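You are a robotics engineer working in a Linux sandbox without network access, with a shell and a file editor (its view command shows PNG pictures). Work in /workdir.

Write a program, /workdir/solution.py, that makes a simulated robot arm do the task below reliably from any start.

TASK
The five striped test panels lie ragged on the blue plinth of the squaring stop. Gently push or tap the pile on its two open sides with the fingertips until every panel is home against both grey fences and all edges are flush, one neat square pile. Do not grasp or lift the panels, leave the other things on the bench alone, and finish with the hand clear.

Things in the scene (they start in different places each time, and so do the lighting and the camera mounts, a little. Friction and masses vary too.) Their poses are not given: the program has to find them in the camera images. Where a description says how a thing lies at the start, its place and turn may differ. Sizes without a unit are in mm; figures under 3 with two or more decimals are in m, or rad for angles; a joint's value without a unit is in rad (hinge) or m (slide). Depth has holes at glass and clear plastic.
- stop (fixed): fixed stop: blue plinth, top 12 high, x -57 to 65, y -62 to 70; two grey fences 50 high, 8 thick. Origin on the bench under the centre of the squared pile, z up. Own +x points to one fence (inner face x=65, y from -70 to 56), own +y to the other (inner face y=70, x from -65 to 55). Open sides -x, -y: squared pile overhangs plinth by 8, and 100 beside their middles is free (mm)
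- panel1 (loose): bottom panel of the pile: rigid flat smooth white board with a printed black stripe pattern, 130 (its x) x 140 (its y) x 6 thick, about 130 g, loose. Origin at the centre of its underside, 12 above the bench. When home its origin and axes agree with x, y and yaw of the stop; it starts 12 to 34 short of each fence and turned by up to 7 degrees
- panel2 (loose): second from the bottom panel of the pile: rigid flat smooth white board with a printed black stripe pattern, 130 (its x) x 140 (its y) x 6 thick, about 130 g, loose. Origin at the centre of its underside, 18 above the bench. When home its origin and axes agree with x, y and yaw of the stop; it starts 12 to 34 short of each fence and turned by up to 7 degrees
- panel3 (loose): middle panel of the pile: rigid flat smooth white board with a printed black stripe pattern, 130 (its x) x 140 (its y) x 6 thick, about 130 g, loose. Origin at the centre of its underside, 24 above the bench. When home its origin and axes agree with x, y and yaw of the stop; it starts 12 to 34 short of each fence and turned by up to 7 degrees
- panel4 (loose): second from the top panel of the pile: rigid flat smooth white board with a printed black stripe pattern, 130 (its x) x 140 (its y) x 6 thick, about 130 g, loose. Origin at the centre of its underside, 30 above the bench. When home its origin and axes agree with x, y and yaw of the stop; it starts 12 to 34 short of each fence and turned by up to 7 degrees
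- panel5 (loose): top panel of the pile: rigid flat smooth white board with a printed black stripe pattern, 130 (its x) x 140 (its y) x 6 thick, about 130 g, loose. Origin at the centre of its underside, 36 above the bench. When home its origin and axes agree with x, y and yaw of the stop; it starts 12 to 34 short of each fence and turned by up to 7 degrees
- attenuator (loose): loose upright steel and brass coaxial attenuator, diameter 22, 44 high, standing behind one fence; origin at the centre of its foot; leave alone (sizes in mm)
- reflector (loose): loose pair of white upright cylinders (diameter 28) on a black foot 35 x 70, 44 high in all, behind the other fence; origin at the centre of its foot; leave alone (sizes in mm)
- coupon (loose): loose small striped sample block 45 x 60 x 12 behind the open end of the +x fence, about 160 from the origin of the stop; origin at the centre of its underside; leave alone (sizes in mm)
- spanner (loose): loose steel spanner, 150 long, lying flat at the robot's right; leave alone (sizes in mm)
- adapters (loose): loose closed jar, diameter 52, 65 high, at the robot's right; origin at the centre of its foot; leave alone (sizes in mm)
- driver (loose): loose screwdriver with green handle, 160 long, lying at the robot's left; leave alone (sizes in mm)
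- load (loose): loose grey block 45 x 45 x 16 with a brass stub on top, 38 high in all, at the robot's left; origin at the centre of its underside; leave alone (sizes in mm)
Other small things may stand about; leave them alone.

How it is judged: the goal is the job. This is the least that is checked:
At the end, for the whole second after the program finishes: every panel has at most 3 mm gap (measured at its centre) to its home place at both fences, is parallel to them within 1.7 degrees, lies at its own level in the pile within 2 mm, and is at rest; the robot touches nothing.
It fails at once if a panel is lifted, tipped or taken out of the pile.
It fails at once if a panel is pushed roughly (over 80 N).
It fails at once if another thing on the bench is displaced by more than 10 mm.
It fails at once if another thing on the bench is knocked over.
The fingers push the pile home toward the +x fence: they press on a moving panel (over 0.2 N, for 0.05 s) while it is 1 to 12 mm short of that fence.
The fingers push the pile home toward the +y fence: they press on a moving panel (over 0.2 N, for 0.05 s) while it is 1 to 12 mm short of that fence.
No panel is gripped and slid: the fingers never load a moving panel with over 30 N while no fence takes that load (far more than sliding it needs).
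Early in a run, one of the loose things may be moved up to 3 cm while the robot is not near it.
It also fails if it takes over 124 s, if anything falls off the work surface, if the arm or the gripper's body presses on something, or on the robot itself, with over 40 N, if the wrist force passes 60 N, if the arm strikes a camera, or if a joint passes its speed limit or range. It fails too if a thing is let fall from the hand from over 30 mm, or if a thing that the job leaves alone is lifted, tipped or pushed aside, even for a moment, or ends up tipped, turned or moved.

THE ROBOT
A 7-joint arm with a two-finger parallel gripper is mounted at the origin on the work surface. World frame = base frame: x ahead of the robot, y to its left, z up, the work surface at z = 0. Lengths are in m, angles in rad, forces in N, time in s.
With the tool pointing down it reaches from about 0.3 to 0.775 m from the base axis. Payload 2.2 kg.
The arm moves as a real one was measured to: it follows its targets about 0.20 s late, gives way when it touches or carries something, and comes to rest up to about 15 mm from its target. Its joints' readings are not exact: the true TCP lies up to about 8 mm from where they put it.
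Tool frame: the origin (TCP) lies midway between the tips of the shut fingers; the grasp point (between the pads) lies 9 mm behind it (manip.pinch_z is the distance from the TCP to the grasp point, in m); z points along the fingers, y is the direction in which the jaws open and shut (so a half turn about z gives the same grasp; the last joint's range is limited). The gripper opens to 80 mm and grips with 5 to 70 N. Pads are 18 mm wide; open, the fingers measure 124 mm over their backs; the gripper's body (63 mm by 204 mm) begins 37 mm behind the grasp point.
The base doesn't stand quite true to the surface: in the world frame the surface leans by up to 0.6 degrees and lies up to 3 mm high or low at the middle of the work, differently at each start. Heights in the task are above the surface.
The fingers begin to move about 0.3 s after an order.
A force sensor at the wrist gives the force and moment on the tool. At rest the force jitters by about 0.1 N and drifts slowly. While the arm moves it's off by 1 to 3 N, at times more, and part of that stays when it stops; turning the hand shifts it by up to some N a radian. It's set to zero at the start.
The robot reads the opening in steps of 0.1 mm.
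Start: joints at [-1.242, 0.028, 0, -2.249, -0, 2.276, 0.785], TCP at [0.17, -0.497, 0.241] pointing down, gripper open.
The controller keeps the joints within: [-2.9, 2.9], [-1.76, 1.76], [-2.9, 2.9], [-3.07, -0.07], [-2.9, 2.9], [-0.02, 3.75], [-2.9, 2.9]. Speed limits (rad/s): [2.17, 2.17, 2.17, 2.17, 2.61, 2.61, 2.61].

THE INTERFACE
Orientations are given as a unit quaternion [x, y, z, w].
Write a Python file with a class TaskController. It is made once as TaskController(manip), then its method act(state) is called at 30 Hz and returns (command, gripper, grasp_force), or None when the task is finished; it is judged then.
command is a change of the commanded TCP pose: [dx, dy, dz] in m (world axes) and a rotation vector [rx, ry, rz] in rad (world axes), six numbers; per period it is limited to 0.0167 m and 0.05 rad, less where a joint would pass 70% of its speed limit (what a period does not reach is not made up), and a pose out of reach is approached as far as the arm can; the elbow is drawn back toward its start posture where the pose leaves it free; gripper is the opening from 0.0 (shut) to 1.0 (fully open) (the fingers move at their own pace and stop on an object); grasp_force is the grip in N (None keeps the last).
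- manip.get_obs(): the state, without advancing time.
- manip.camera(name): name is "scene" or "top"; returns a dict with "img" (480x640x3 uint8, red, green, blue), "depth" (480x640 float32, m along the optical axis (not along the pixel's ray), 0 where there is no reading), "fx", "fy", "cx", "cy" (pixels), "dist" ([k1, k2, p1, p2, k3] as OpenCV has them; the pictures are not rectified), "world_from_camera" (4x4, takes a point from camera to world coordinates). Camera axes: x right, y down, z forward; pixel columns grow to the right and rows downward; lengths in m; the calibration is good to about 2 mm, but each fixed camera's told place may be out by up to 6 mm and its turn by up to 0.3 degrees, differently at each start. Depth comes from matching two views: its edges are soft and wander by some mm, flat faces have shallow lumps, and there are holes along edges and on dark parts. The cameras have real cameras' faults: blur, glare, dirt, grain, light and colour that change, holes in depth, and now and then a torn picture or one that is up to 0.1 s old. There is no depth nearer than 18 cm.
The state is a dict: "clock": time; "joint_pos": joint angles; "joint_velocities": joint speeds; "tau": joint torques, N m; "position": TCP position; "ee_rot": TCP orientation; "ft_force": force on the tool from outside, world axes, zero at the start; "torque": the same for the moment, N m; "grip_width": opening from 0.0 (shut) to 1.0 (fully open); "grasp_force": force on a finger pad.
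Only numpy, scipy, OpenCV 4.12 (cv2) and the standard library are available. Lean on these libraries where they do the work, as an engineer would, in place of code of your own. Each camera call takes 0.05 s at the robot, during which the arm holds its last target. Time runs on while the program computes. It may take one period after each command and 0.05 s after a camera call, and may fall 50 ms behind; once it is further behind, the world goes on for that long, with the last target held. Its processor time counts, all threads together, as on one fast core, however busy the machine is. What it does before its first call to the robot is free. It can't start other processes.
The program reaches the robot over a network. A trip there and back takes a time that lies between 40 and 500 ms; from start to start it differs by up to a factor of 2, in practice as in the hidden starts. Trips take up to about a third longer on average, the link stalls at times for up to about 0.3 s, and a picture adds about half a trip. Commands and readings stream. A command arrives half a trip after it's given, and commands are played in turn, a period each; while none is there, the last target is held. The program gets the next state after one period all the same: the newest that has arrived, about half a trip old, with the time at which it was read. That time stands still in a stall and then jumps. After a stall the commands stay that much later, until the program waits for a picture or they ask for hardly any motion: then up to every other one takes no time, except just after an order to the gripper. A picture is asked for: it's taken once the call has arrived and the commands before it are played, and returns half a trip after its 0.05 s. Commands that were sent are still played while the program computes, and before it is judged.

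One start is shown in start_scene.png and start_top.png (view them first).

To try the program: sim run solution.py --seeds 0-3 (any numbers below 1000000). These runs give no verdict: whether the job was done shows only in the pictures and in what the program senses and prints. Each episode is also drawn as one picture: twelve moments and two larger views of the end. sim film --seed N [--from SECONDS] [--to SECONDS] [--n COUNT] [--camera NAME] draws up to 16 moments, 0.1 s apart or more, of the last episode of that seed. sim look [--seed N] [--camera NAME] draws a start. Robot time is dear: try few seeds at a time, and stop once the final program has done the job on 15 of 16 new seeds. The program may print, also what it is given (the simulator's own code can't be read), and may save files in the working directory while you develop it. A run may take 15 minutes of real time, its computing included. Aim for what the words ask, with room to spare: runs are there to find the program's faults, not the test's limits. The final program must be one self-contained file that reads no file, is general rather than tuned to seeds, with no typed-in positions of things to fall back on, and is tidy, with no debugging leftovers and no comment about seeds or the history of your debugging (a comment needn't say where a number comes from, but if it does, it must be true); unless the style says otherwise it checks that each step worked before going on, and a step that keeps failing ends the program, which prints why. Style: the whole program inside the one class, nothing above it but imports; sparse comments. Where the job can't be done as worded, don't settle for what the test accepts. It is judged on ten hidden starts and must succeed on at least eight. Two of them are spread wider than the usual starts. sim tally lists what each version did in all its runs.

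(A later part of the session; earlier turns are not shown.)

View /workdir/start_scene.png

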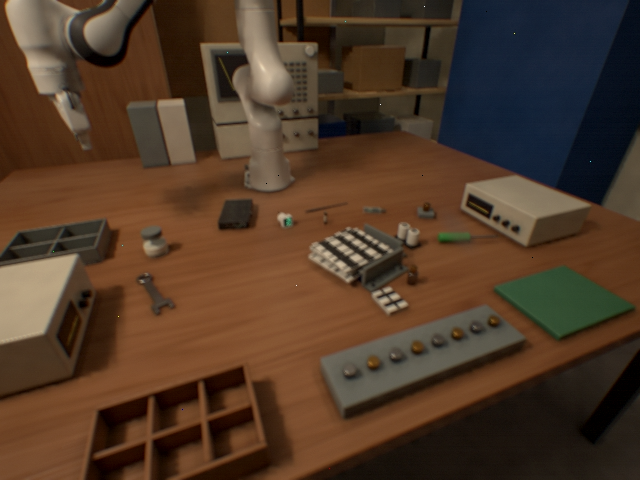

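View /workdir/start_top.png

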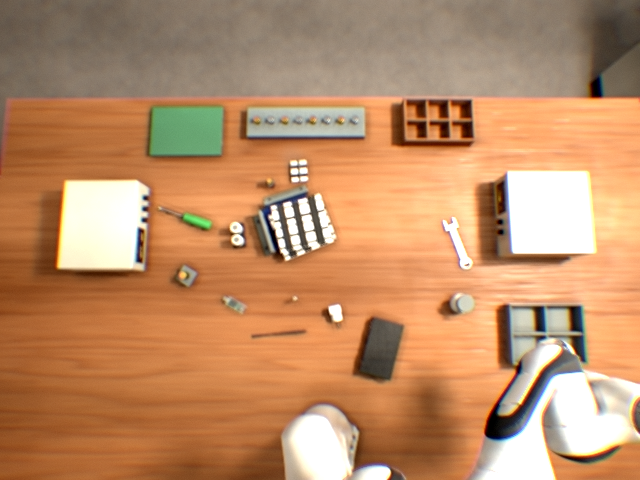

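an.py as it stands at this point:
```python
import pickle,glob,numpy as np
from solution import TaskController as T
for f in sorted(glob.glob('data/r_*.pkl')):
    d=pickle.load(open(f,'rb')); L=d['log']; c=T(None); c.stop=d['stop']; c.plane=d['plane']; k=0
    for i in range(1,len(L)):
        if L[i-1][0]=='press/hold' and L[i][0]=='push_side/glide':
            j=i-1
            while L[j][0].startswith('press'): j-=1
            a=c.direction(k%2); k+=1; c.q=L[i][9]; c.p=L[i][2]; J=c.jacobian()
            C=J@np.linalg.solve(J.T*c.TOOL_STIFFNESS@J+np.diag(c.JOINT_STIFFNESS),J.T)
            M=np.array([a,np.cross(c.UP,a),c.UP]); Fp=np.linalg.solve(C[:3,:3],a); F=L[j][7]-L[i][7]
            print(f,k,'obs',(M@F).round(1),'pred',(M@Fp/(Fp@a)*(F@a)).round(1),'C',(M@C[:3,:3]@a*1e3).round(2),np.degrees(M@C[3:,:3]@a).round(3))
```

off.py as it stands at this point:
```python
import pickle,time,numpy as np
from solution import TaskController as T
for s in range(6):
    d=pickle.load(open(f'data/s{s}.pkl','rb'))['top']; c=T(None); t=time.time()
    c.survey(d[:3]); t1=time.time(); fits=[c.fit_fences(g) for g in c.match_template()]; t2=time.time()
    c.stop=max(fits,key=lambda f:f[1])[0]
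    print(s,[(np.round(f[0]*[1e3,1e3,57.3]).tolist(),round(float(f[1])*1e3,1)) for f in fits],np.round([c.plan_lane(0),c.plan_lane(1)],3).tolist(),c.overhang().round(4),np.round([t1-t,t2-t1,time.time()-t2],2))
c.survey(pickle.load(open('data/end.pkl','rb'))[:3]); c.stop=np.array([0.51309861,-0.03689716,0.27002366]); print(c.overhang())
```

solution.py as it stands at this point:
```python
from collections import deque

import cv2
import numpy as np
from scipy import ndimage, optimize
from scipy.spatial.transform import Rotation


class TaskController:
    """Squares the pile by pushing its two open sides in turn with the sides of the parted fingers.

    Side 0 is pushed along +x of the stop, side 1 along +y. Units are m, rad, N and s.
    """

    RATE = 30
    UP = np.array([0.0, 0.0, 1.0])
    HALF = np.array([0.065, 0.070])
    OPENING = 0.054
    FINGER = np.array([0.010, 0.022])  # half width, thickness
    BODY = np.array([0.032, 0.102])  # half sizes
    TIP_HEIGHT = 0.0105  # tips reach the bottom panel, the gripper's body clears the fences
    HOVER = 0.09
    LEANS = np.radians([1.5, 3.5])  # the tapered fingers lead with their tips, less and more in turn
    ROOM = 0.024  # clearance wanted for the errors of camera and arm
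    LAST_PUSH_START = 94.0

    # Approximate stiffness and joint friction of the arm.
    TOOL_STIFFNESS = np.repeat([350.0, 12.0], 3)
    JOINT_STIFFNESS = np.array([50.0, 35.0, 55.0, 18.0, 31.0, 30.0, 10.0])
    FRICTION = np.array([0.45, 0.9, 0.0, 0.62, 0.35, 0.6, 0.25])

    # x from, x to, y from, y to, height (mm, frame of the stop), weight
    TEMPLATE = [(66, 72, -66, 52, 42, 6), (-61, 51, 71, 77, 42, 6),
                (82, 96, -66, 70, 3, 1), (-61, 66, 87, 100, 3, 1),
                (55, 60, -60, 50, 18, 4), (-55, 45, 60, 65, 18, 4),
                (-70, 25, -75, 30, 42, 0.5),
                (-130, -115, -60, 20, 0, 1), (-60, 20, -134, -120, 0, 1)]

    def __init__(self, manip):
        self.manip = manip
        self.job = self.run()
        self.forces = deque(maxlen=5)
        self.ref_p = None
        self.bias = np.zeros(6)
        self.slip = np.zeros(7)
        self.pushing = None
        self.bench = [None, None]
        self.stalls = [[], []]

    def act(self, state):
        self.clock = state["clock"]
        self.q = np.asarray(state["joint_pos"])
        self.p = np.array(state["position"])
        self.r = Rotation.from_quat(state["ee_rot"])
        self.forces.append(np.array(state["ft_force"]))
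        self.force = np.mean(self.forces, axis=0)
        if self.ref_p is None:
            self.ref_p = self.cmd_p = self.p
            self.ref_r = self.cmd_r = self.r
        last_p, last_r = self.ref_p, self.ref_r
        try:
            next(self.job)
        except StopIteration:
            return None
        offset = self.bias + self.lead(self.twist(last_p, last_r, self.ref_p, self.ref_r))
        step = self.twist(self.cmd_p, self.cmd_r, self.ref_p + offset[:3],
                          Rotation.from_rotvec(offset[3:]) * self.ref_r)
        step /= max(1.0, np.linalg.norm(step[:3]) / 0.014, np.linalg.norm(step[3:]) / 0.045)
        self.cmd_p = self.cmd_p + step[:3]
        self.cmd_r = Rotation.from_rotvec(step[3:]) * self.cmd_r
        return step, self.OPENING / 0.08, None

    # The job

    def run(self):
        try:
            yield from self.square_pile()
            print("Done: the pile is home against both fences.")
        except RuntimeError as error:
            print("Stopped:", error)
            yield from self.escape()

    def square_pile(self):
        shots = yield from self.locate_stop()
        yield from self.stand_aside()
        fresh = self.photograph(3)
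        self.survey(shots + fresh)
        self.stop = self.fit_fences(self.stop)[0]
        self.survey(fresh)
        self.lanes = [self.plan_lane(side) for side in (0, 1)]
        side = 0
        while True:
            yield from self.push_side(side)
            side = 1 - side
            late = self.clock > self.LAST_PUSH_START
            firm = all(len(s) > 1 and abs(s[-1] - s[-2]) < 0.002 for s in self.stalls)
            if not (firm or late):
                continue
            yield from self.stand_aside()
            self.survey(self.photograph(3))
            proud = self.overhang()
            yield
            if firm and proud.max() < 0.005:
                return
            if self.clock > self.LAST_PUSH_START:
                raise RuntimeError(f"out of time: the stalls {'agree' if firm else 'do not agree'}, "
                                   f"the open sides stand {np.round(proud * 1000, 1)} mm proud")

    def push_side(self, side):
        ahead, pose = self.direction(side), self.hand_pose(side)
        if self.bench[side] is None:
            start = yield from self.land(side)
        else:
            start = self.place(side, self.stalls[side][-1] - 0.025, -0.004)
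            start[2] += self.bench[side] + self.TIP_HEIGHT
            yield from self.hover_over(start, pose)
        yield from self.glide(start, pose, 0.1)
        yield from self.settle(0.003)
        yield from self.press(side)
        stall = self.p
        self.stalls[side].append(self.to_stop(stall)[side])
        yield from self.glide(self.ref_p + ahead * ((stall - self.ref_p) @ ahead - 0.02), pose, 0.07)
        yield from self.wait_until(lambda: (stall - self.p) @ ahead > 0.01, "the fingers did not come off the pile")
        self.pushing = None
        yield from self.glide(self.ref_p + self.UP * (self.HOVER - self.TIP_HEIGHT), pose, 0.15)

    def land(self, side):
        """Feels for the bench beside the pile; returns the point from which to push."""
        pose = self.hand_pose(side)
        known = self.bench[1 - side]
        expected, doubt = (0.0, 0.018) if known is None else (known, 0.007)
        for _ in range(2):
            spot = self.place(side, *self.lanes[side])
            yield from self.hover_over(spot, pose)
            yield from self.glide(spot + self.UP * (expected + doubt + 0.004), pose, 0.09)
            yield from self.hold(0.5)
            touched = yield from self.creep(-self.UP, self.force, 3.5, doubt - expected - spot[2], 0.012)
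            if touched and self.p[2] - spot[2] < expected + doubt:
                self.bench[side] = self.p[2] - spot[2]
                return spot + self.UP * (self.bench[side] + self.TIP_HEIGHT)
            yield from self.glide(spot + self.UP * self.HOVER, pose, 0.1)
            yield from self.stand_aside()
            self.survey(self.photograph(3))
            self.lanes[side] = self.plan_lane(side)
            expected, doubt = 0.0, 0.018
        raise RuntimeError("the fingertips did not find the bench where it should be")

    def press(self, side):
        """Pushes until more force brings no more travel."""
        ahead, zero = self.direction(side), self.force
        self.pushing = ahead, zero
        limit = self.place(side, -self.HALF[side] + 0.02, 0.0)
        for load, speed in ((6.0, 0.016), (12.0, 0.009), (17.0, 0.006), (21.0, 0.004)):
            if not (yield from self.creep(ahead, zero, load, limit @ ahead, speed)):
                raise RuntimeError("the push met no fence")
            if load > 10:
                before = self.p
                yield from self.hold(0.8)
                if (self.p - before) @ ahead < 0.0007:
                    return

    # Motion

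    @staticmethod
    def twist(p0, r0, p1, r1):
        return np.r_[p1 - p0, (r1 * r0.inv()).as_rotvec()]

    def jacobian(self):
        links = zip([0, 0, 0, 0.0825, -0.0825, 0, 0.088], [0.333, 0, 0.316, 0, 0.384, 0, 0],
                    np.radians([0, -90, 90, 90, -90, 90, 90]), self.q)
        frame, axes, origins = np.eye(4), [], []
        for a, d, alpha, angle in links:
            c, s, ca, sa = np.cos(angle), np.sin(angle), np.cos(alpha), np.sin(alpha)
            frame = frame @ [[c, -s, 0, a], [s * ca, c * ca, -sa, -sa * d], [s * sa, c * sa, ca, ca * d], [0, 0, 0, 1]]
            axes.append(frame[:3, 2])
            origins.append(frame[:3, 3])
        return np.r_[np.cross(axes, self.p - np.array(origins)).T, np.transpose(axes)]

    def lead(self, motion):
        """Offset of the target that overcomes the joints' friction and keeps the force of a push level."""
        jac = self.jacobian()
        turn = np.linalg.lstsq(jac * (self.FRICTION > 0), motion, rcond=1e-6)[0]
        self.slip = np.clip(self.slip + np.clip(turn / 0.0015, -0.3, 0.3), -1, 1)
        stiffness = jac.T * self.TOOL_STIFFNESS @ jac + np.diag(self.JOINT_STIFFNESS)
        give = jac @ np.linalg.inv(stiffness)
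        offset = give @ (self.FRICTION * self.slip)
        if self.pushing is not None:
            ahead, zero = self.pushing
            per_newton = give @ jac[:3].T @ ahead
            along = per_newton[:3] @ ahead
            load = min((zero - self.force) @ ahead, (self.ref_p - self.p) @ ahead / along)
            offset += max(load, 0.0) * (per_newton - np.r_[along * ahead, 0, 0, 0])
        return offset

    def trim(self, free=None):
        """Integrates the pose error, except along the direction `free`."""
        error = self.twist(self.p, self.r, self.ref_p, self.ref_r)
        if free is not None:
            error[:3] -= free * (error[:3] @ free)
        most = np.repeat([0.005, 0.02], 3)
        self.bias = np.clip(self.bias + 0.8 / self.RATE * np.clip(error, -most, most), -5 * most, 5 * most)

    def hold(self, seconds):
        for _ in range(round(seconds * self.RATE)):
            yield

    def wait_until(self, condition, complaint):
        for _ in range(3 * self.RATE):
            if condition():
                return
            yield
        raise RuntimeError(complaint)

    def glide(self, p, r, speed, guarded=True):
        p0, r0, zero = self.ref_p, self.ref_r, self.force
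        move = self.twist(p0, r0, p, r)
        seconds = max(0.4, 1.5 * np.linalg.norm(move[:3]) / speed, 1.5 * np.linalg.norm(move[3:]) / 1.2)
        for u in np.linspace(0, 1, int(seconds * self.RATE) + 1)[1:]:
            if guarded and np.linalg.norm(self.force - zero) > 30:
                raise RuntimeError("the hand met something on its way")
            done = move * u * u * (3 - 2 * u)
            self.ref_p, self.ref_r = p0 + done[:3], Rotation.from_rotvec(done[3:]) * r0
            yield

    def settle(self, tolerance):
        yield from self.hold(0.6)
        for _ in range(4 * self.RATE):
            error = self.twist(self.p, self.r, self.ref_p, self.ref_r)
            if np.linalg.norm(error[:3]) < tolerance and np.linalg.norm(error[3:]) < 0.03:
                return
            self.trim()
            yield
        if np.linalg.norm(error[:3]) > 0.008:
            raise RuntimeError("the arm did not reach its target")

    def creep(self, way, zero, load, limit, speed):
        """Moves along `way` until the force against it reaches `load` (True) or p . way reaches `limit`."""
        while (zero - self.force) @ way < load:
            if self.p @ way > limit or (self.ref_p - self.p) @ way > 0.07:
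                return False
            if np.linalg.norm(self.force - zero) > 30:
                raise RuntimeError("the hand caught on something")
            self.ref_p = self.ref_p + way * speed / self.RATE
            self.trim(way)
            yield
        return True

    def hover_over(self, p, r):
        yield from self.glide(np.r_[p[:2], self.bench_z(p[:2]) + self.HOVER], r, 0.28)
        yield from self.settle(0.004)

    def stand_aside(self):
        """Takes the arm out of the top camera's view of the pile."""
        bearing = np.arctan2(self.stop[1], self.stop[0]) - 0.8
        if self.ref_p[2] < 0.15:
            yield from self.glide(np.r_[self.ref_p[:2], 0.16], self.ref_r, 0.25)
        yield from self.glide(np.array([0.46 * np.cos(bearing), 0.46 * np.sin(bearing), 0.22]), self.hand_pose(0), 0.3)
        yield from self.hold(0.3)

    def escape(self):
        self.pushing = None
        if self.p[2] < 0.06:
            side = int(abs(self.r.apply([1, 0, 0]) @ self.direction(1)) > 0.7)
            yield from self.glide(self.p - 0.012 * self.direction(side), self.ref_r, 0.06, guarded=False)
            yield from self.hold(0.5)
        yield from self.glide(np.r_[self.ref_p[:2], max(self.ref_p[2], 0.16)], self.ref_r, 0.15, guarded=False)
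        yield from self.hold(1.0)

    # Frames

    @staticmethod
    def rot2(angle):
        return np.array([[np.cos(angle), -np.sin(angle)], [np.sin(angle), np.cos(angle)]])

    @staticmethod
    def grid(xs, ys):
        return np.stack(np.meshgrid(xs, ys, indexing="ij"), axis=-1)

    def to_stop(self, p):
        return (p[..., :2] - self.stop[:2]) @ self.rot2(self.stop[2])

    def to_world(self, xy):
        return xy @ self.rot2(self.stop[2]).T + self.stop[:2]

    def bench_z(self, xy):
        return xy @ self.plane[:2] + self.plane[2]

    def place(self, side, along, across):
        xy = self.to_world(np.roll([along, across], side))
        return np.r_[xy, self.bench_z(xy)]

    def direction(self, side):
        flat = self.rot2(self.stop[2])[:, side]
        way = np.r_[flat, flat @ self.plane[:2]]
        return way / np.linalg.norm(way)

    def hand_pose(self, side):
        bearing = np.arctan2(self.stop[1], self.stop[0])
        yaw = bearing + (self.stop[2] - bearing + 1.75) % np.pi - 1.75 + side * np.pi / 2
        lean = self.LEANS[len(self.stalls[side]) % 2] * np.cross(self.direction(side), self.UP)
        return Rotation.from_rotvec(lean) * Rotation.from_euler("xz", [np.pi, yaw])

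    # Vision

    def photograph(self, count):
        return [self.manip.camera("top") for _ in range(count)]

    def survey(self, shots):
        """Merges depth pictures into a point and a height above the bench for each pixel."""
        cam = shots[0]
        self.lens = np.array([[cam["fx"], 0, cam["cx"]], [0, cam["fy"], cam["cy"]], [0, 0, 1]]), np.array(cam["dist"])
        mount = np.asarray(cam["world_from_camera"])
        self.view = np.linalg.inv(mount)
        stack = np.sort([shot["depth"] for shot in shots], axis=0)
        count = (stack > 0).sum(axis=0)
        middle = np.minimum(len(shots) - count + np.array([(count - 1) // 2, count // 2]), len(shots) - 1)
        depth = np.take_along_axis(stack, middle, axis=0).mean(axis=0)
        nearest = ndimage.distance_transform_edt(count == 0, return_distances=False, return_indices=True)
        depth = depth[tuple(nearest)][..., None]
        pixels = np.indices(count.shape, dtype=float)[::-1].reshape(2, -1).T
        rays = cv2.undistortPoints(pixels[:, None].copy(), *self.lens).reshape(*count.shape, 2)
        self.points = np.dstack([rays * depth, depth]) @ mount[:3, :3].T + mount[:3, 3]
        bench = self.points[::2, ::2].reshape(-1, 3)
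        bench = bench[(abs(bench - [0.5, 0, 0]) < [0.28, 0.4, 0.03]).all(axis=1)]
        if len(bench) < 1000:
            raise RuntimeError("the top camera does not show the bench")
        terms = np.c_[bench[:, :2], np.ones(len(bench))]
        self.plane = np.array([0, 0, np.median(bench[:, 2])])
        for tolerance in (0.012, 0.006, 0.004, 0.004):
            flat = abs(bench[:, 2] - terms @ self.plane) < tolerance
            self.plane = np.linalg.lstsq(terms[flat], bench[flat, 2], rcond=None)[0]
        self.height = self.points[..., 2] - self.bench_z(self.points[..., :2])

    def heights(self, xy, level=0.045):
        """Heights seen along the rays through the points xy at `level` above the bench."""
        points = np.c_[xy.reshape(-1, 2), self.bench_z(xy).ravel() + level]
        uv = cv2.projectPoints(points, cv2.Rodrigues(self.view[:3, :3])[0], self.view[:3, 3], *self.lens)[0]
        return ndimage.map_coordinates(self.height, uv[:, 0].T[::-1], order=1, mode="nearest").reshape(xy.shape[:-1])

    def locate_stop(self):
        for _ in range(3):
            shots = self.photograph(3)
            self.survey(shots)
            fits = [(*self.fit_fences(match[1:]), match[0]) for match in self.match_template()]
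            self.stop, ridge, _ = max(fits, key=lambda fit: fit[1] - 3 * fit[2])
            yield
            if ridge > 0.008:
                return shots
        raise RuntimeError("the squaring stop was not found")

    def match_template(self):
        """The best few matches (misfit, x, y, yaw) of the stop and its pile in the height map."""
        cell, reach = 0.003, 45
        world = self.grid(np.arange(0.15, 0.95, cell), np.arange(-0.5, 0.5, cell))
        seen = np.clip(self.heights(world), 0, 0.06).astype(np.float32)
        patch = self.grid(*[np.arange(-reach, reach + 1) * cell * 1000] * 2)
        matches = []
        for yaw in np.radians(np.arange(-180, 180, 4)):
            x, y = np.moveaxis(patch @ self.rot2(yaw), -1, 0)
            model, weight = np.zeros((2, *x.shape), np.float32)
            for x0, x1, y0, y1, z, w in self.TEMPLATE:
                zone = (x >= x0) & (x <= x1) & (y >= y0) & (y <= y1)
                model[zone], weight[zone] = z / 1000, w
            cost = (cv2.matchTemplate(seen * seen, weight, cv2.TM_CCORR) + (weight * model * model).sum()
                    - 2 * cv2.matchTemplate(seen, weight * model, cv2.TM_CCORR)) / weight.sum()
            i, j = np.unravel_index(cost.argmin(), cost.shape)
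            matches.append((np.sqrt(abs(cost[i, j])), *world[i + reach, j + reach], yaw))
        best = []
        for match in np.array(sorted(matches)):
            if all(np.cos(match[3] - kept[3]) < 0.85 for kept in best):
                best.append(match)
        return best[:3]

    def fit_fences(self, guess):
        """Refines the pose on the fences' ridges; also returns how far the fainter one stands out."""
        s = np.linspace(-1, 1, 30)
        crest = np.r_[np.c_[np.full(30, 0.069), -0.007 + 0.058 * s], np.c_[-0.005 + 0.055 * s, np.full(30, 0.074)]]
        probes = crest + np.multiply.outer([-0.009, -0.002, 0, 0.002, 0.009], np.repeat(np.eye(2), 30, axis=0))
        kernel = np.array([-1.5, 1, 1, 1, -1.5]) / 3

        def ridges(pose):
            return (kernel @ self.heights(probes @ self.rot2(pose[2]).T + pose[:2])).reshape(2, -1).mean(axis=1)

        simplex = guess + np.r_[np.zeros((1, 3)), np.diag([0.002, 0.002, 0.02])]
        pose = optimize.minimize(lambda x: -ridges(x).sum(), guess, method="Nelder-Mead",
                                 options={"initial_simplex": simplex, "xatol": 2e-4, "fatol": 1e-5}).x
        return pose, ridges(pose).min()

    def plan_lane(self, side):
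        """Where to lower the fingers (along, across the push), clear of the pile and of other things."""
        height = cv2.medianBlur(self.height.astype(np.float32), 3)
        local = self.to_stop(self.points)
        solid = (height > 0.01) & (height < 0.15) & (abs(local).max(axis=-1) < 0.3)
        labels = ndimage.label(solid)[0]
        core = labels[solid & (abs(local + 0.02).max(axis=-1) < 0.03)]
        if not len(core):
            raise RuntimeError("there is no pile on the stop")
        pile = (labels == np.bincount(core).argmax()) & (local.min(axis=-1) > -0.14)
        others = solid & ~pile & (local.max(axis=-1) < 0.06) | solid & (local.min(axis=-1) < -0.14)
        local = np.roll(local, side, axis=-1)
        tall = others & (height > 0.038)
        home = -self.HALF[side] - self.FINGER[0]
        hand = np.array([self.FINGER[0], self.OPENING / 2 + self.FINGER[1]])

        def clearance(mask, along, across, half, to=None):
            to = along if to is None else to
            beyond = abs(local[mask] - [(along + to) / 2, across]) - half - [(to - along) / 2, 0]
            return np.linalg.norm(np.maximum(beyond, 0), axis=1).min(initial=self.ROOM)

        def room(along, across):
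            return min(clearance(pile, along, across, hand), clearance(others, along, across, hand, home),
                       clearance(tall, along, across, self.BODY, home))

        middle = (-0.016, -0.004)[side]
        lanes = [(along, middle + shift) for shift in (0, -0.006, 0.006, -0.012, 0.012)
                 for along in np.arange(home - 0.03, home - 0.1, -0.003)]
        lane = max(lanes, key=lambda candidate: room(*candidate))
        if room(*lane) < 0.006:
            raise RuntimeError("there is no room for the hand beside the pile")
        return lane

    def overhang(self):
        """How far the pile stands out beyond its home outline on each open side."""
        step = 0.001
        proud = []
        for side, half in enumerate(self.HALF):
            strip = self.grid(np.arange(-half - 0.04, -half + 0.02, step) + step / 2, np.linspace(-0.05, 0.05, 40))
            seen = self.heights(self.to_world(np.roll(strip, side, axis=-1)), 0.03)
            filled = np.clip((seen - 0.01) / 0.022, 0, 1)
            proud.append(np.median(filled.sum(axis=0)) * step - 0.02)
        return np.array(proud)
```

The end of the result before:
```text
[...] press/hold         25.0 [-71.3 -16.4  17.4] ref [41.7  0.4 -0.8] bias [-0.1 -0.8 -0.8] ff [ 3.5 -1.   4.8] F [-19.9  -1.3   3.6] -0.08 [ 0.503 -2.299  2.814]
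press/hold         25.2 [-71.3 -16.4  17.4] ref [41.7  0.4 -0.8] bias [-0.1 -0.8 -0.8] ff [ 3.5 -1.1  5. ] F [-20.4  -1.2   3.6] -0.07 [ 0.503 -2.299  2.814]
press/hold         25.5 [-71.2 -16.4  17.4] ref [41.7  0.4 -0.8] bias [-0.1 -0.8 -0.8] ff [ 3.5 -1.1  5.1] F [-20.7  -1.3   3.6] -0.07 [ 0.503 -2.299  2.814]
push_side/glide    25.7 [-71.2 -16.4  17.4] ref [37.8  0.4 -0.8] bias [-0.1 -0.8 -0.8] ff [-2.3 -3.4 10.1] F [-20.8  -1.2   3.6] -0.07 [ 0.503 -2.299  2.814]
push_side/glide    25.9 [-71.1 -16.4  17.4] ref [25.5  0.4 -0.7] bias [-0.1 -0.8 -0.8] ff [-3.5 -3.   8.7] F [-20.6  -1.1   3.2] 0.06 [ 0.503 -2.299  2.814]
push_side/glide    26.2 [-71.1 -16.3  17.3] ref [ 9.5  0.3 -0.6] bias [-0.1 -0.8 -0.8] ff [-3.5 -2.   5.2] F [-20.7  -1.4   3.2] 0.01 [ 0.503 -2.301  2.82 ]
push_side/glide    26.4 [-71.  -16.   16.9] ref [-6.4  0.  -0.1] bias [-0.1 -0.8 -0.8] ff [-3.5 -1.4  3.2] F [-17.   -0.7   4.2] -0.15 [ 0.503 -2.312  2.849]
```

```bash
cd /workdir; cat > an.py <<'E'
import pickle,glob,numpy as np,cv2
from solution import TaskController as T
tiles=[];diffs=[]
for f in sorted(glob.glob('data/r_*.pkl')):
    d=pickle.load(open(f,'rb')); c=T(None); c.stop=d['stop']; c.survey(d['shots'][-1]); o=[]
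    for side in (0,1):
        half=c.HALF[side]; xs=np.arange(-half-.04,half+.03,.001)+.0005
        seen=c.heights(c.to_world(np.roll(c.grid(xs,np.linspace(-.05,.05,40)),side,-1)),.042)
        fl=np.clip((seen-.015)/.018,0,1); a=np.median(fl[xs<0].sum(0))-half*1e3; b=np.median(fl[xs>0].sum(0))-half*1e3-8
        o+=[a,b,a+b]
    print(f,(c.overhang()*1e3).round(1),np.round(o,1))
    r=np.arange(-.11,.11,.0005); xy=c.to_world(np.stack(np.meshgrid(r,r[::-1]),-1))
    P=np.c_[xy.reshape(-1,2),c.bench_z(xy).ravel()+.042]
    uv=cv2.projectPoints(P,cv2.Rodrigues(c.view[:3,:3])[0],c.view[:3,3],*c.lens)[0].reshape(xy.shape).astype(np.float32)
    im=cv2.remap(np.mean([x['img'] for x in d['shots'][-1]],0).astype(np.uint8)[...,::-1],uv[...,0],uv[...,1],cv2.INTER_CUBIC)
    tiles.append(im)
    A,B,C=[np.mean([x['img'] for x in d['shots'][k]],0) for k in (0,1,-1)]
    diffs.append(np.hstack([np.clip(abs(A-B*A.mean()/B.mean())*2,0,255)[130:350,110:550],np.clip(abs(B-C*B.mean()/C.mean())*2,0,255)[130:350,110:550]]).astype(np.uint8))
def sheet(t,n):
    t=t+[t[0]*0]*(-len(t)%n); return np.vstack([np.hstack(t[i:i+n]) for i in range(0,len(t),n)])
cv2.imwrite('v0.png',sheet(tiles,4)); cv2.imwrite('v1.png',sheet(diffs,2))
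E
python3 an.py
```

View /workdir/v0.png

View /workdir/v1.png

```text
data/r_4588.pkl [1.8 2.8] [0.5 1.4 1.8 0.6 1.4 2. ]
data/r_4757.pkl [2.3 4. ] [1.6 3.7 5.4 0.6 1.4 2. ]
data/r_5837.pkl [ 3.5 -1.6] [ 2.4  4.7  7.1 -2.2  3.8  1.6]
data/r_5999.pkl [ 1.4 -0.5] [ 0.3  1.1  1.5 -0.3  6.1  5.8]
```

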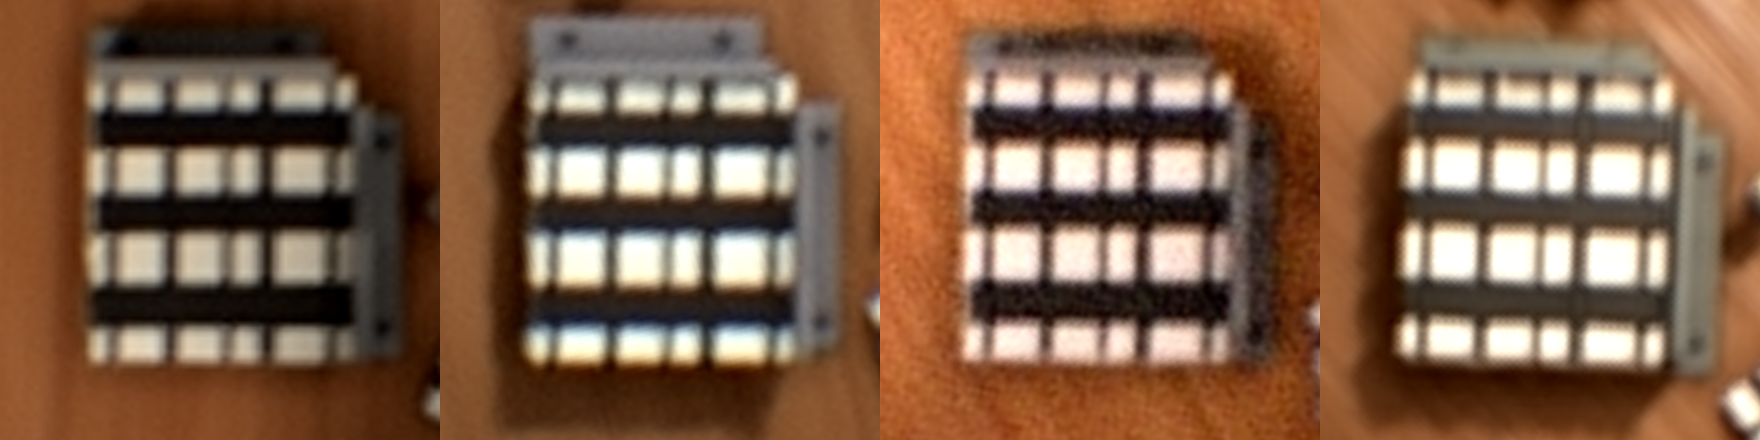

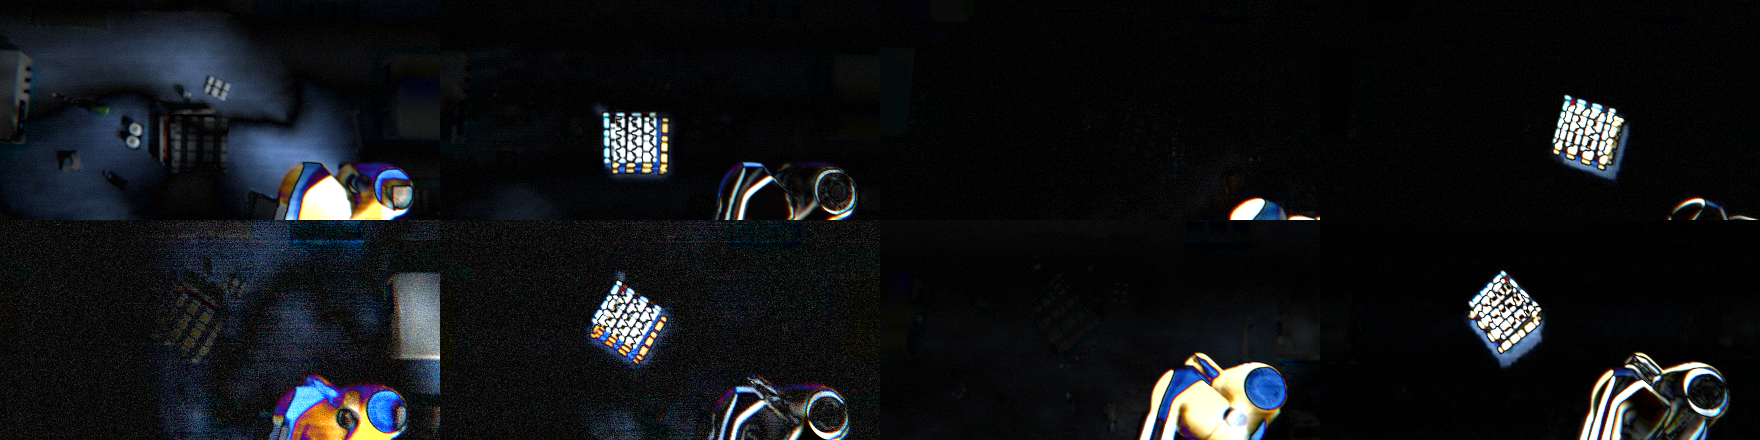

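```bash
cd /workdir; python3 - <<'E'
s=open('solution.py').read()
def rep(a,b):
    global s
    assert s.count(a)==1,a; s=s.replace(a,b)
rep("np.radians([1.5, 3.5])","np.radians([2.0, 4.0])")
rep('''        turn = np.linalg.lstsq(jac * (self.FRICTION > 0), motion, rcond=1e-6)[0]
''','''        share = jac * [1, 1, 0.1, 1, 1, 1, 1]
        turn = share.T @ np.linalg.solve(share @ jac.T + 1e-4 * np.eye(6), motion)
''')
rep("abs(s[-1] - s[-2]) < 0.002 for","abs(s[-1] - s[-2]) < 0.0025 for")
rep('''"""Pushes until more force brings no more travel."""''','''"""Pushes until more force brings no more travel; a repeated push goes one step harder."""''')
rep("        for load, speed in ((6.0, 0.016), (12.0, 0.009), (17.0, 0.006), (21.0, 0.004)):","        least = 16.0 if self.stalls[side] else 12.0\n        for load, speed in ((6.0, 0.016), (12.0, 0.009), (16.0, 0.008), (21.0, 0.005)):")
rep("if load > 10:","if load >= least:")
rep('''        self.stop = self.fit_fences(self.stop)[0]
''','''        self.stop = self.fit_fences(self.stop)[0]
        self.stop[2] += self.yaw_correction(shots + fresh)
''')
rep('''    def heights(self, xy, level=0.045):
        """Heights seen along the rays through the points xy at `level` above the bench."""
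''','''    def sample(self, image, xy, level=0.045):
        """What the image shows along the rays through the points xy at `level` above the bench."""
''')
rep("map_coordinates(self.height,","map_coordinates(image,")
s=s.replace("self.heights(","self.sample(self.height, ")
rep('''        def ridges(pose):
            return (kernel @ self.sample(self.height, probes @ self.rot2(pose[2]).T + pose[:2])).reshape(2, -1).mean(axis=1)
''','''        def ridges(pose):
            seen = self.sample(self.height, probes @ self.rot2(pose[2]).T + pose[:2])
            return (kernel @ seen).reshape(2, -1).mean(axis=1)
''')
rep('''    def plan_lane(''','''    def yaw_correction(self, shots):
        """The turn that best lines the stop up with the fences' straight edges in the colour pictures."""
        colour = np.median([shot["img"] for shot in shots], axis=0)
        strip = self.grid(np.arange(0.0, 0.04, 0.001), np.linspace(-0.052, 0.042, 40))
        strips = np.array([np.roll(strip + [half + 0.002, 0], side, axis=-1) for side, half in enumerate(self.HALF)])
        turns = np.radians(np.arange(-5, 5.1, 0.25))
        centres = strips.mean(axis=(1, 2), keepdims=True)
        xy = self.to_world(np.array([(strips - centres) @ self.rot2(turn).T + centres for turn in turns]))
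        profiles = np.array([self.sample(colour[..., channel], xy).mean(axis=-1) for channel in range(3)])
        sharpness = (np.diff(profiles) ** 2).sum(axis=(0, 2, 3))
        return turns[ndimage.gaussian_filter1d(sharpness, 2).argmax()]

    def plan_lane(''')
rep("side, axis=-1)), 0.03)","side, axis=-1)), 0.042)")
rep("(seen - 0.01) / 0.022","(seen - 0.015) / 0.018")
open('solution.py','w').write(s)
E
cat > off.py <<'E'
import pickle,time,glob,numpy as np,cv2
from solution import TaskController as T
sets=[pickle.load(open(f'data/s{s}.pkl','rb'))['top'] for s in range(6)]
ends=[None]*6
for f in sorted(glob.glob('data/r_*.pkl')):
    d=pickle.load(open(f,'rb'))['shots']; sets.append(d[0]+d[1]); ends.append(d[-1])
tiles=[]
for sh,end in zip(sets,ends):
    c=T(None); c.survey(sh); fits=[(*c.fit_fences(m[1:]),m[0]) for m in c.match_template()]
    sc=sorted([round((f[1]-3*f[2])*1e3,1) for f in fits]); c.stop=max(fits,key=lambda f:f[1]-3*f[2])[0]
    t=time.time(); y=c.yaw_correction(sh); t=time.time()-t; y1=[round(float(np.degrees(c.yaw_correction([s]))),2) for s in sh[:3]]; c.stop[2]+=y
    print(np.array(sc),'corr %.2f'%np.degrees(y),y1,round(t,2),end=' ')
    if end: c.survey(end); print((c.overhang()*1e3).round(1),end='')
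    print()
    r=np.arange(-.11,.11,.0005); xy=c.to_world(np.stack(np.meshgrid(r,r[::-1]),-1)); I=np.mean([x['img'] for x in end or sh],0)
    im=np.dstack([c.sample(I[...,k],xy) for k in (2,1,0)]).astype(np.uint8)
    f=lambda x,y:(int((x+110)*2),int((110-y)*2))
    for a in [(65,-70,73,56),(-65,70,55,78),(-65,-70,65,70)]: cv2.rectangle(im,f(*a[:2]),f(*a[2:]),(0,255,0),1)
    tiles.append(im)
t=tiles+[tiles[0]*0]*(-len(tiles)%4); cv2.imwrite('v0.png',np.vstack([np.hstack(t[i:i+4]) for i in range(0,len(t),4)]))
E
python3 off.py
```

View /workdir/v0.png

```text
[-20.7 -15.4   5.8] corr 1.50 [1.5, 1.5, 1.5] 0.28 
[-22.1 -16.2   0.5] corr 1.00 [1.0, 1.0, 1.0] 0.19 
[-19.1 -13.4   4.3] corr -1.00 [-1.25, -1.25, -0.5] 0.19 
[-23.8 -21.1  -7. ] corr 1.25 [1.25, 1.25, 1.25] 0.19 
[-21.8 -21.8   4.3] corr 2.50 [2.5, 2.25, 2.5] 0.19 
[-23.2 -15.8   5.2] corr 1.75 [1.75, 1.75, 1.5] 0.2 
[-22.9 -15.8   5.2] corr 0.25 [0.25, 0.25, 0.0] 0.2 [1.6 1.8]
[-22.9 -21.3  -5. ] corr 0.00 [0.0, 0.0, 0.0] 0.21 [2.6 1.6]
[-21.  -17.8   6.4] corr -0.25 [-0.25, -0.75, 0.0] 0.22 [ 3.3 -1.3]
[-21.  -18.7   2.4] corr -2.50 [-2.5, -2.5, -2.25] 0.21 [1.1 0.7]
```

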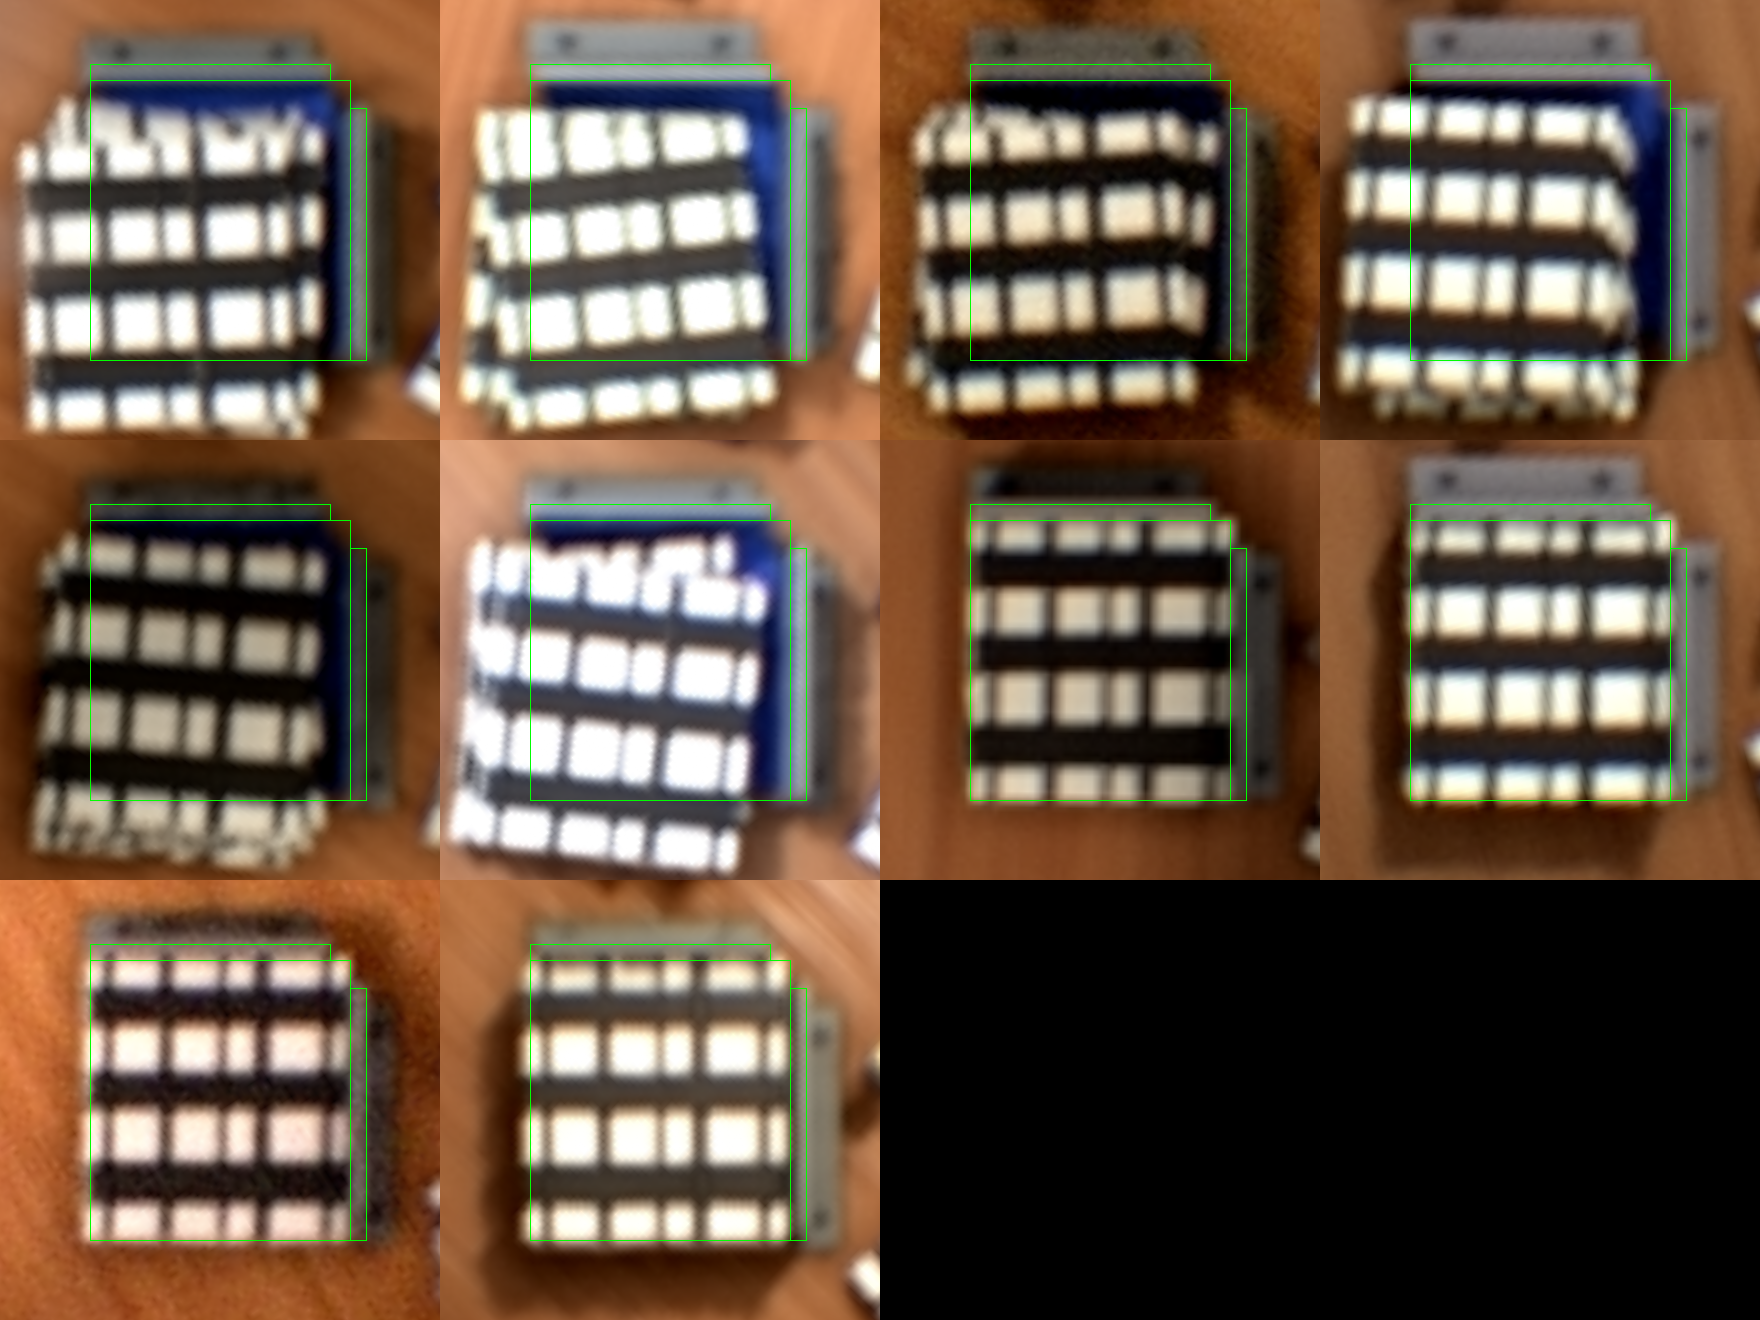

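```bash
cd /workdir; python3 - <<'E'
s=open('solution.py').read()
def rep(a,b):
    global s
    assert s.count(a)==1,a; s=s.replace(a,b)
rep("    LAST_PUSH_START = 94.0\n","    LAST_PUSH_START = 94.0\n    DEADLINE = 118.0\n")
rep('''            yield from self.square_pile()
            print("Done: the pile is home against both fences.")
''','''            for _ in self.square_pile():
                if self.clock > self.DEADLINE:
                    raise RuntimeError("out of time")
                yield
''')
rep('''            if firm and proud.max() < 0.005:
                return
            if self.clock > self.LAST_PUSH_START:
                raise RuntimeError(f"out of time: the stalls {'agree' if firm else 'do not agree'}, "
                                   f"the open sides stand {np.round(proud * 1000, 1)} mm proud")
''','''            found = (f"pushes ended at {[np.round(np.multiply(s, 1000), 1).tolist() for s in self.stalls]} mm, "
                     f"open sides seen {np.round(proud * 1000, 1).tolist()} mm proud")
            if firm and proud.max() < 0.006:
                print("Done:", found)
                return
            if self.clock > self.LAST_PUSH_START:
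                raise RuntimeError("the pile is not shown to be home: " + found)
''')
rep('''            touched = yield from self.creep(-self.UP, self.force, 3.5, doubt - expected - spot[2], 0.012)
''','''            floor = spot + self.UP * (expected - doubt)
            touched = yield from self.stall(-self.UP, self.force, floor, [(3.5, 0.012), (7.0, 0.008)])
''')
a=s.index("    def press("); b=s.index("    # Motion")
s=s[:a]+'''    def press(self, side):
        """Pushes the pile until it stops; a repeated push goes one step harder."""
        ahead, zero = self.direction(side), self.force
        self.pushing = ahead, zero
        limit = self.place(side, -self.HALF[side] + 0.02, 0.0)
        steps = [(12.0, 0.009), (16.0, 0.008), (20.0, 0.005), (23.0, 0.004)]
        if not (yield from self.creep(ahead, zero, limit, 6.0, 0.016)):
            raise RuntimeError("the push met no fence")
        if not (yield from self.stall(ahead, zero, limit, steps[1:] if self.stalls[side] else steps)):
            raise RuntimeError("the pile did not come to a stop under a gentle push")

'''+s[b:]
rep('''    def creep(self, way, zero, load, limit, speed):
        """Moves along `way` until the force against it reaches `load` (True) or p . way reaches `limit`."""
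''','''    def creep(self, way, zero, limit, load, speed):
        """Moves along `way` until the force against it reaches `load`; False if it passes `limit` first."""
''')
rep("if self.p @ way > limit or","if (self.p - limit) @ way > 0 or")
rep('''    def hover_over(''','''    def stall(self, way, zero, limit, steps):
        """Raises the force in steps (load, speed) until it brings no more travel."""
        for load, speed in steps:
            if not (yield from self.creep(way, zero, limit, load, speed)):
                break
            before = self.p
            yield from self.hold(0.8)
            if (self.p - before) @ way < 0.0007:
                return True
        return False

    def hover_over(''')
open('solution.py','w').write(s)
E
cat solution.py wrap.txt > dev.py; rm data/r_*; sim run dev.py --seeds 6,8,9,10,11,12
```

```text
seed 6: ran (80.91 s, 1.84 s of it while the program computed)
  peaks (forces smoothed over 0.04 s; joint_speed as a share of its limit): {'wrist_N': 23.88, 'joint_speed': 0.58}
  printed:
    side 0 t 16.5-26.0 off 2.9 free 37.2 slide 27.1 F 18.3 Fslide 12.6 h 8.8..11.9 near 10.9..11.1 dz_load 0.2 Fz -0.6..3.7 rot [-0.4  0.1] bench 5.2
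    side 1 t 36.1-43.4 off 7.2 free 30.0 slide 37.0 F 14.6 Fslide 5.6 h 8.4..11.1 near 10.9..11.1 dz_load 0.1 Fz -0.3..3.3 rot [-0.4  0.2] bench 4.4
    side 0 t 49.9-56.0 off 4.3 free 24.6 slide 2.2 F 20.3 Fslide 0.0 h 7.6..11.5 near 8.2..11.5 dz_load 0.2 Fz -0.7..4.4 rot [-0.8  0.7] bench 5.2
    side 1 t 66.3-72.3 off 8.1 free 25.0 slide 1.0 F 18.9 Fslide 0.0 h 10.3..12.8 near 10.3..11.4 dz_load 0.0 Fz -0.6..3.2 rot [-0.5  0.2] bench 4.4
    proud [ 3.4 -0.6]
    Done: pushes ended at [[-71.6, -70.2], [-72.3, -71.4]] mm, open sides seen [3.4, -0.6] mm proud
    stop [584.1  59.9 -31.4] lanes [[-0.138, -0.016], [-0.14, -0.004]]
seed 8: ran (80.06 s, 2.06 s of it while the program computed)
  peaks (forces smoothed over 0.04 s; joint_speed as a share of its limit): {'wrist_N': 23.12, 'joint_speed': 0.67}
  printed:
    side 0 t 18.0-24.5 off 4.5 free 30.9 slide 29.4 F 14.1 Fslide 2.7 h 9.1..14.0 near 9.8..10.1 dz_load 0.2 Fz -0.2..10.6 rot [-0.8  0.3] bench 3.8
    side 1 t 35.4-42.8 off 2.4 free 43.3 slide 24.5 F 14.5 Fslide 5.2 h 9.4..10.7 near 10.6..10.7 dz_load 0.1 Fz -1.8..0.3 rot [-0.2  0.1] bench 4.8
    side 0 t 51.2-57.5 off 6.3 free 22.9 slide 2.0 F 21.6 Fslide 0.0 h 9.9..11.5 near 9.9..11.5 dz_load 0.1 Fz -0.5..6.8 rot [-0.8  0.9] bench 3.8
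    side 1 t 65.8-71.3 off 3.1 free 22.3 slide 2.9 F 19.0 Fslide 1.0 h 10.2..10.7 near 10.2..10.7 dz_load 0.1 Fz -3.0..0.7 rot [-0.4  0.4] bench 4.8
    proud [2.5 2.6]
    Done: pushes ended at [[-70.0, -68.2], [-77.1, -76.4]] mm, open sides seen [2.5, 2.6] mm proud
    stop [459.1  44.7   2.3] lanes [[-0.132, -0.016], [-0.146, -0.004]]
seed 9: ran (76.79 s, 1.36 s of it while the program computed)
  peaks (forces smoothed over 0.04 s; joint_speed as a share of its limit): {'wrist_N': 23.46, 'joint_speed': 0.5}
  printed:
    side 0 t 16.1-25.4 off 0.1 free 24.5 slide 33.9 F 18.3 Fslide 14.5 h 10.1..12.2 near 10.2..10.6 dz_load 0.3 Fz -0.4..3.6 rot [-0.2  0.4] bench 0.1
    side 1 t 36.6-43.3 off -2.8 free 37.3 slide 19.0 F 14.6 Fslide 2.1 h 9.0..11.5 near 10.2..10.6 dz_load 0.1 Fz -1.2..0.6 rot [-0.4  0.3] bench 1.0
    side 0 t 49.9-55.0 off 0.9 free 23.3 slide 1.5 F 19.4 Fslide 0.4 h 10.9..12.6 near 10.9..12.6 dz_load 0.4 Fz 0.0..11.2 rot [-0.5  0.5] bench 0.1
    side 1 t 62.6-68.4 off -2.4 free 22.5 slide 0.9 F 18.6 Fslide 0.0 h 9.1..10.6 near 9.1..10.6 dz_load 0.1 Fz -2.0..0.7 rot [-0.4  0.1] bench 1.0
    proud [-0.1 -0.5]
    Done: pushes ended at [[-74.4, -73.6], [-82.3, -81.9]] mm, open sides seen [-0.1, -0.5] mm proud
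    stop [ 491.5 -122.9    1.2] lanes [[-0.135, -0.016], [-0.137, -0.004]]
seed 10: ran (80.46 s, 1.52 s of it while the program computed)
  peaks (forces smoothed over 0.04 s; joint_speed as a share of its limit): {'wrist_N': 22.97, 'joint_speed': 0.57}
  printed:
    side 0 t 14.8-22.3 off 2.5 free 36.5 slide 24.7 F 14.9 Fslide 8.4 h 8.6..11.7 near 11.0..11.3 dz_load 0.2 Fz -0.0..3.9 rot [-0.2  0.1] bench 5.5
    side 1 t 32.1-39.5 off 2.9 free 26.2 slide 36.0 F 14.7 Fslide 7.6 h 8.5..11.1 near 10.9..11.0 dz_load 0.1 Fz -0.3..4.0 rot [-0.2  0.2] bench 6.1
    side 0 t 49.7-55.6 off 3.5 free 19.7 slide 3.9 F 18.3 Fslide 4.0 h 8.6..18.3 near 8.6..18.3 dz_load 0.1 Fz -0.4..10.9 rot [-0.4  0.4] bench 5.5
    side 1 t 66.6-72.6 off 3.9 free 25.1 slide 1.0 F 17.9 Fslide 0.5 h 10.4..12.7 near 10.4..11.6 dz_load 0.1 Fz -0.5..2.0 rot [-0.4  0.4] bench 6.1
    proud [3.  4.3]
    Done: pushes ended at [[-72.0, -71.0], [-76.6, -75.6]] mm, open sides seen [3.0, 4.3] mm proud
    stop [ 586.5 -102.1  -51. ] lanes [[-0.135, -0.016], [-0.14, -0.004]]
seed 11: ran (87.96 s, 1.11 s of it while the program computed)
  peaks (forces smoothed over 0.04 s; joint_speed as a share of its limit): {'wrist_N': 21.03, 'joint_speed': 0.69}
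  printed:
    side 0 t 14.1-21.9 off 3.6 free 48.3 slide 19.1 F 14.3 Fslide 6.1 h 9.2..10.8 near 10.5..10.6 dz_load 0.1 Fz -0.1..6.8 rot [-0.1  0.2] bench -0.1
    side 1 t 31.8-39.1 off 11.4 free 46.4 slide 21.0 F 14.4 Fslide 3.9 h 10.5..11.2 near 10.6..10.9 dz_load 0.1 Fz -0.6..3.1 rot [-0.5  0.4] bench -0.3
    side 0 t 46.5-52.3 off 4.5 free 22.2 slide 1.3 F 17.9 Fslide 0.9 h 8.9..12.3 near 8.9..12.3 dz_load 0.2 Fz -0.4..5.8 rot [-0.4  0.1] bench -0.1
    side 1 t 58.9-64.2 off 12.2 free 23.1 slide 1.6 F 17.9 Fslide 0.4 h 6.6..10.8 near 6.6..10.8 dz_load 0.2 Fz -0.2..9.2 rot [-0.6  0.5] bench -0.3
    proud [ 7.6 -1.3]
    side 0 t 75.1-80.2 off 4.0 free 23.1 slide 1.2 F 17.9 Fslide 0.8 h 9.1..11.0 near 9.1..11.0 dz_load 0.1 Fz -0.2..9.9 rot [-0.1  0.4] bench -0.1
    proud [4.  2.7]
    Done: pushes ended at [[-70.9, -70.0, -70.5], [-68.1, -67.3]] mm, open sides seen [4.0, 2.7] mm proud
    stop [ 466.4 -116.2  -60.7] lanes [[-0.141, -0.016], [-0.137, -0.004]]
seed 12: ran (78.94 s, 1.23 s of it while the program computed)
  peaks (forces smoothed over 0.04 s; joint_speed as a share of its limit): {'wrist_N': 21.4, 'joint_speed': 0.55}
  printed:
    side 0 t 16.6-24.1 off 2.6 free 35.2 slide 23.9 F 14.4 Fslide 6.9 h 8.5..12.1 near 11.4..11.5 dz_load 0.1 Fz -0.4..4.0 rot [-0.2 -0. ] bench 4.7
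    side 1 t 35.1-42.5 off 0.4 free 28.9 slide 30.0 F 15.1 Fslide 7.7 h 8.8..12.1 near 11.1..11.3 dz_load 0.1 Fz -0.4..3.7 rot [-0.3  0.1] bench 5.0
    side 0 t 50.3-56.2 off 3.6 free 23.1 slide 2.8 F 18.7 Fslide 0.2 h 7.7..13.0 near 9.0..13.0 dz_load 0.0 Fz -0.0..7.2 rot [-0.4  0.3] bench 4.7
    side 1 t 64.1-70.1 off 1.2 free 26.5 slide 1.2 F 18.4 Fslide 0.5 h 9.5..11.9 near 10.7..11.9 dz_load 0.1 Fz -0.0..4.3 rot [-0.7  0.2] bench 5.0
    proud [3.8 4. ]
    Done: pushes ended at [[-71.9, -70.9], [-79.1, -78.3]] mm, open sides seen [3.8, 4.0] mm proud
    stop [605.2 103.1 -48.9] lanes [[-0.132, -0.016], [-0.14, -0.004]]
seed 6 drawn, picture: /workdir/pics/film_23_6.png
seed 8 drawn, picture: /workdir/pics/film_23_8.png
seed 9 drawn, picture: /workdir/pics/film_23_9.png
seed 10 drawn, picture: /workdir/pics/film_23_10.png
seed 11 drawn, picture: /workdir/pics/film_23_11.png
seed 12 drawn, picture: /workdir/pics/film_23_12.png
6 run
```

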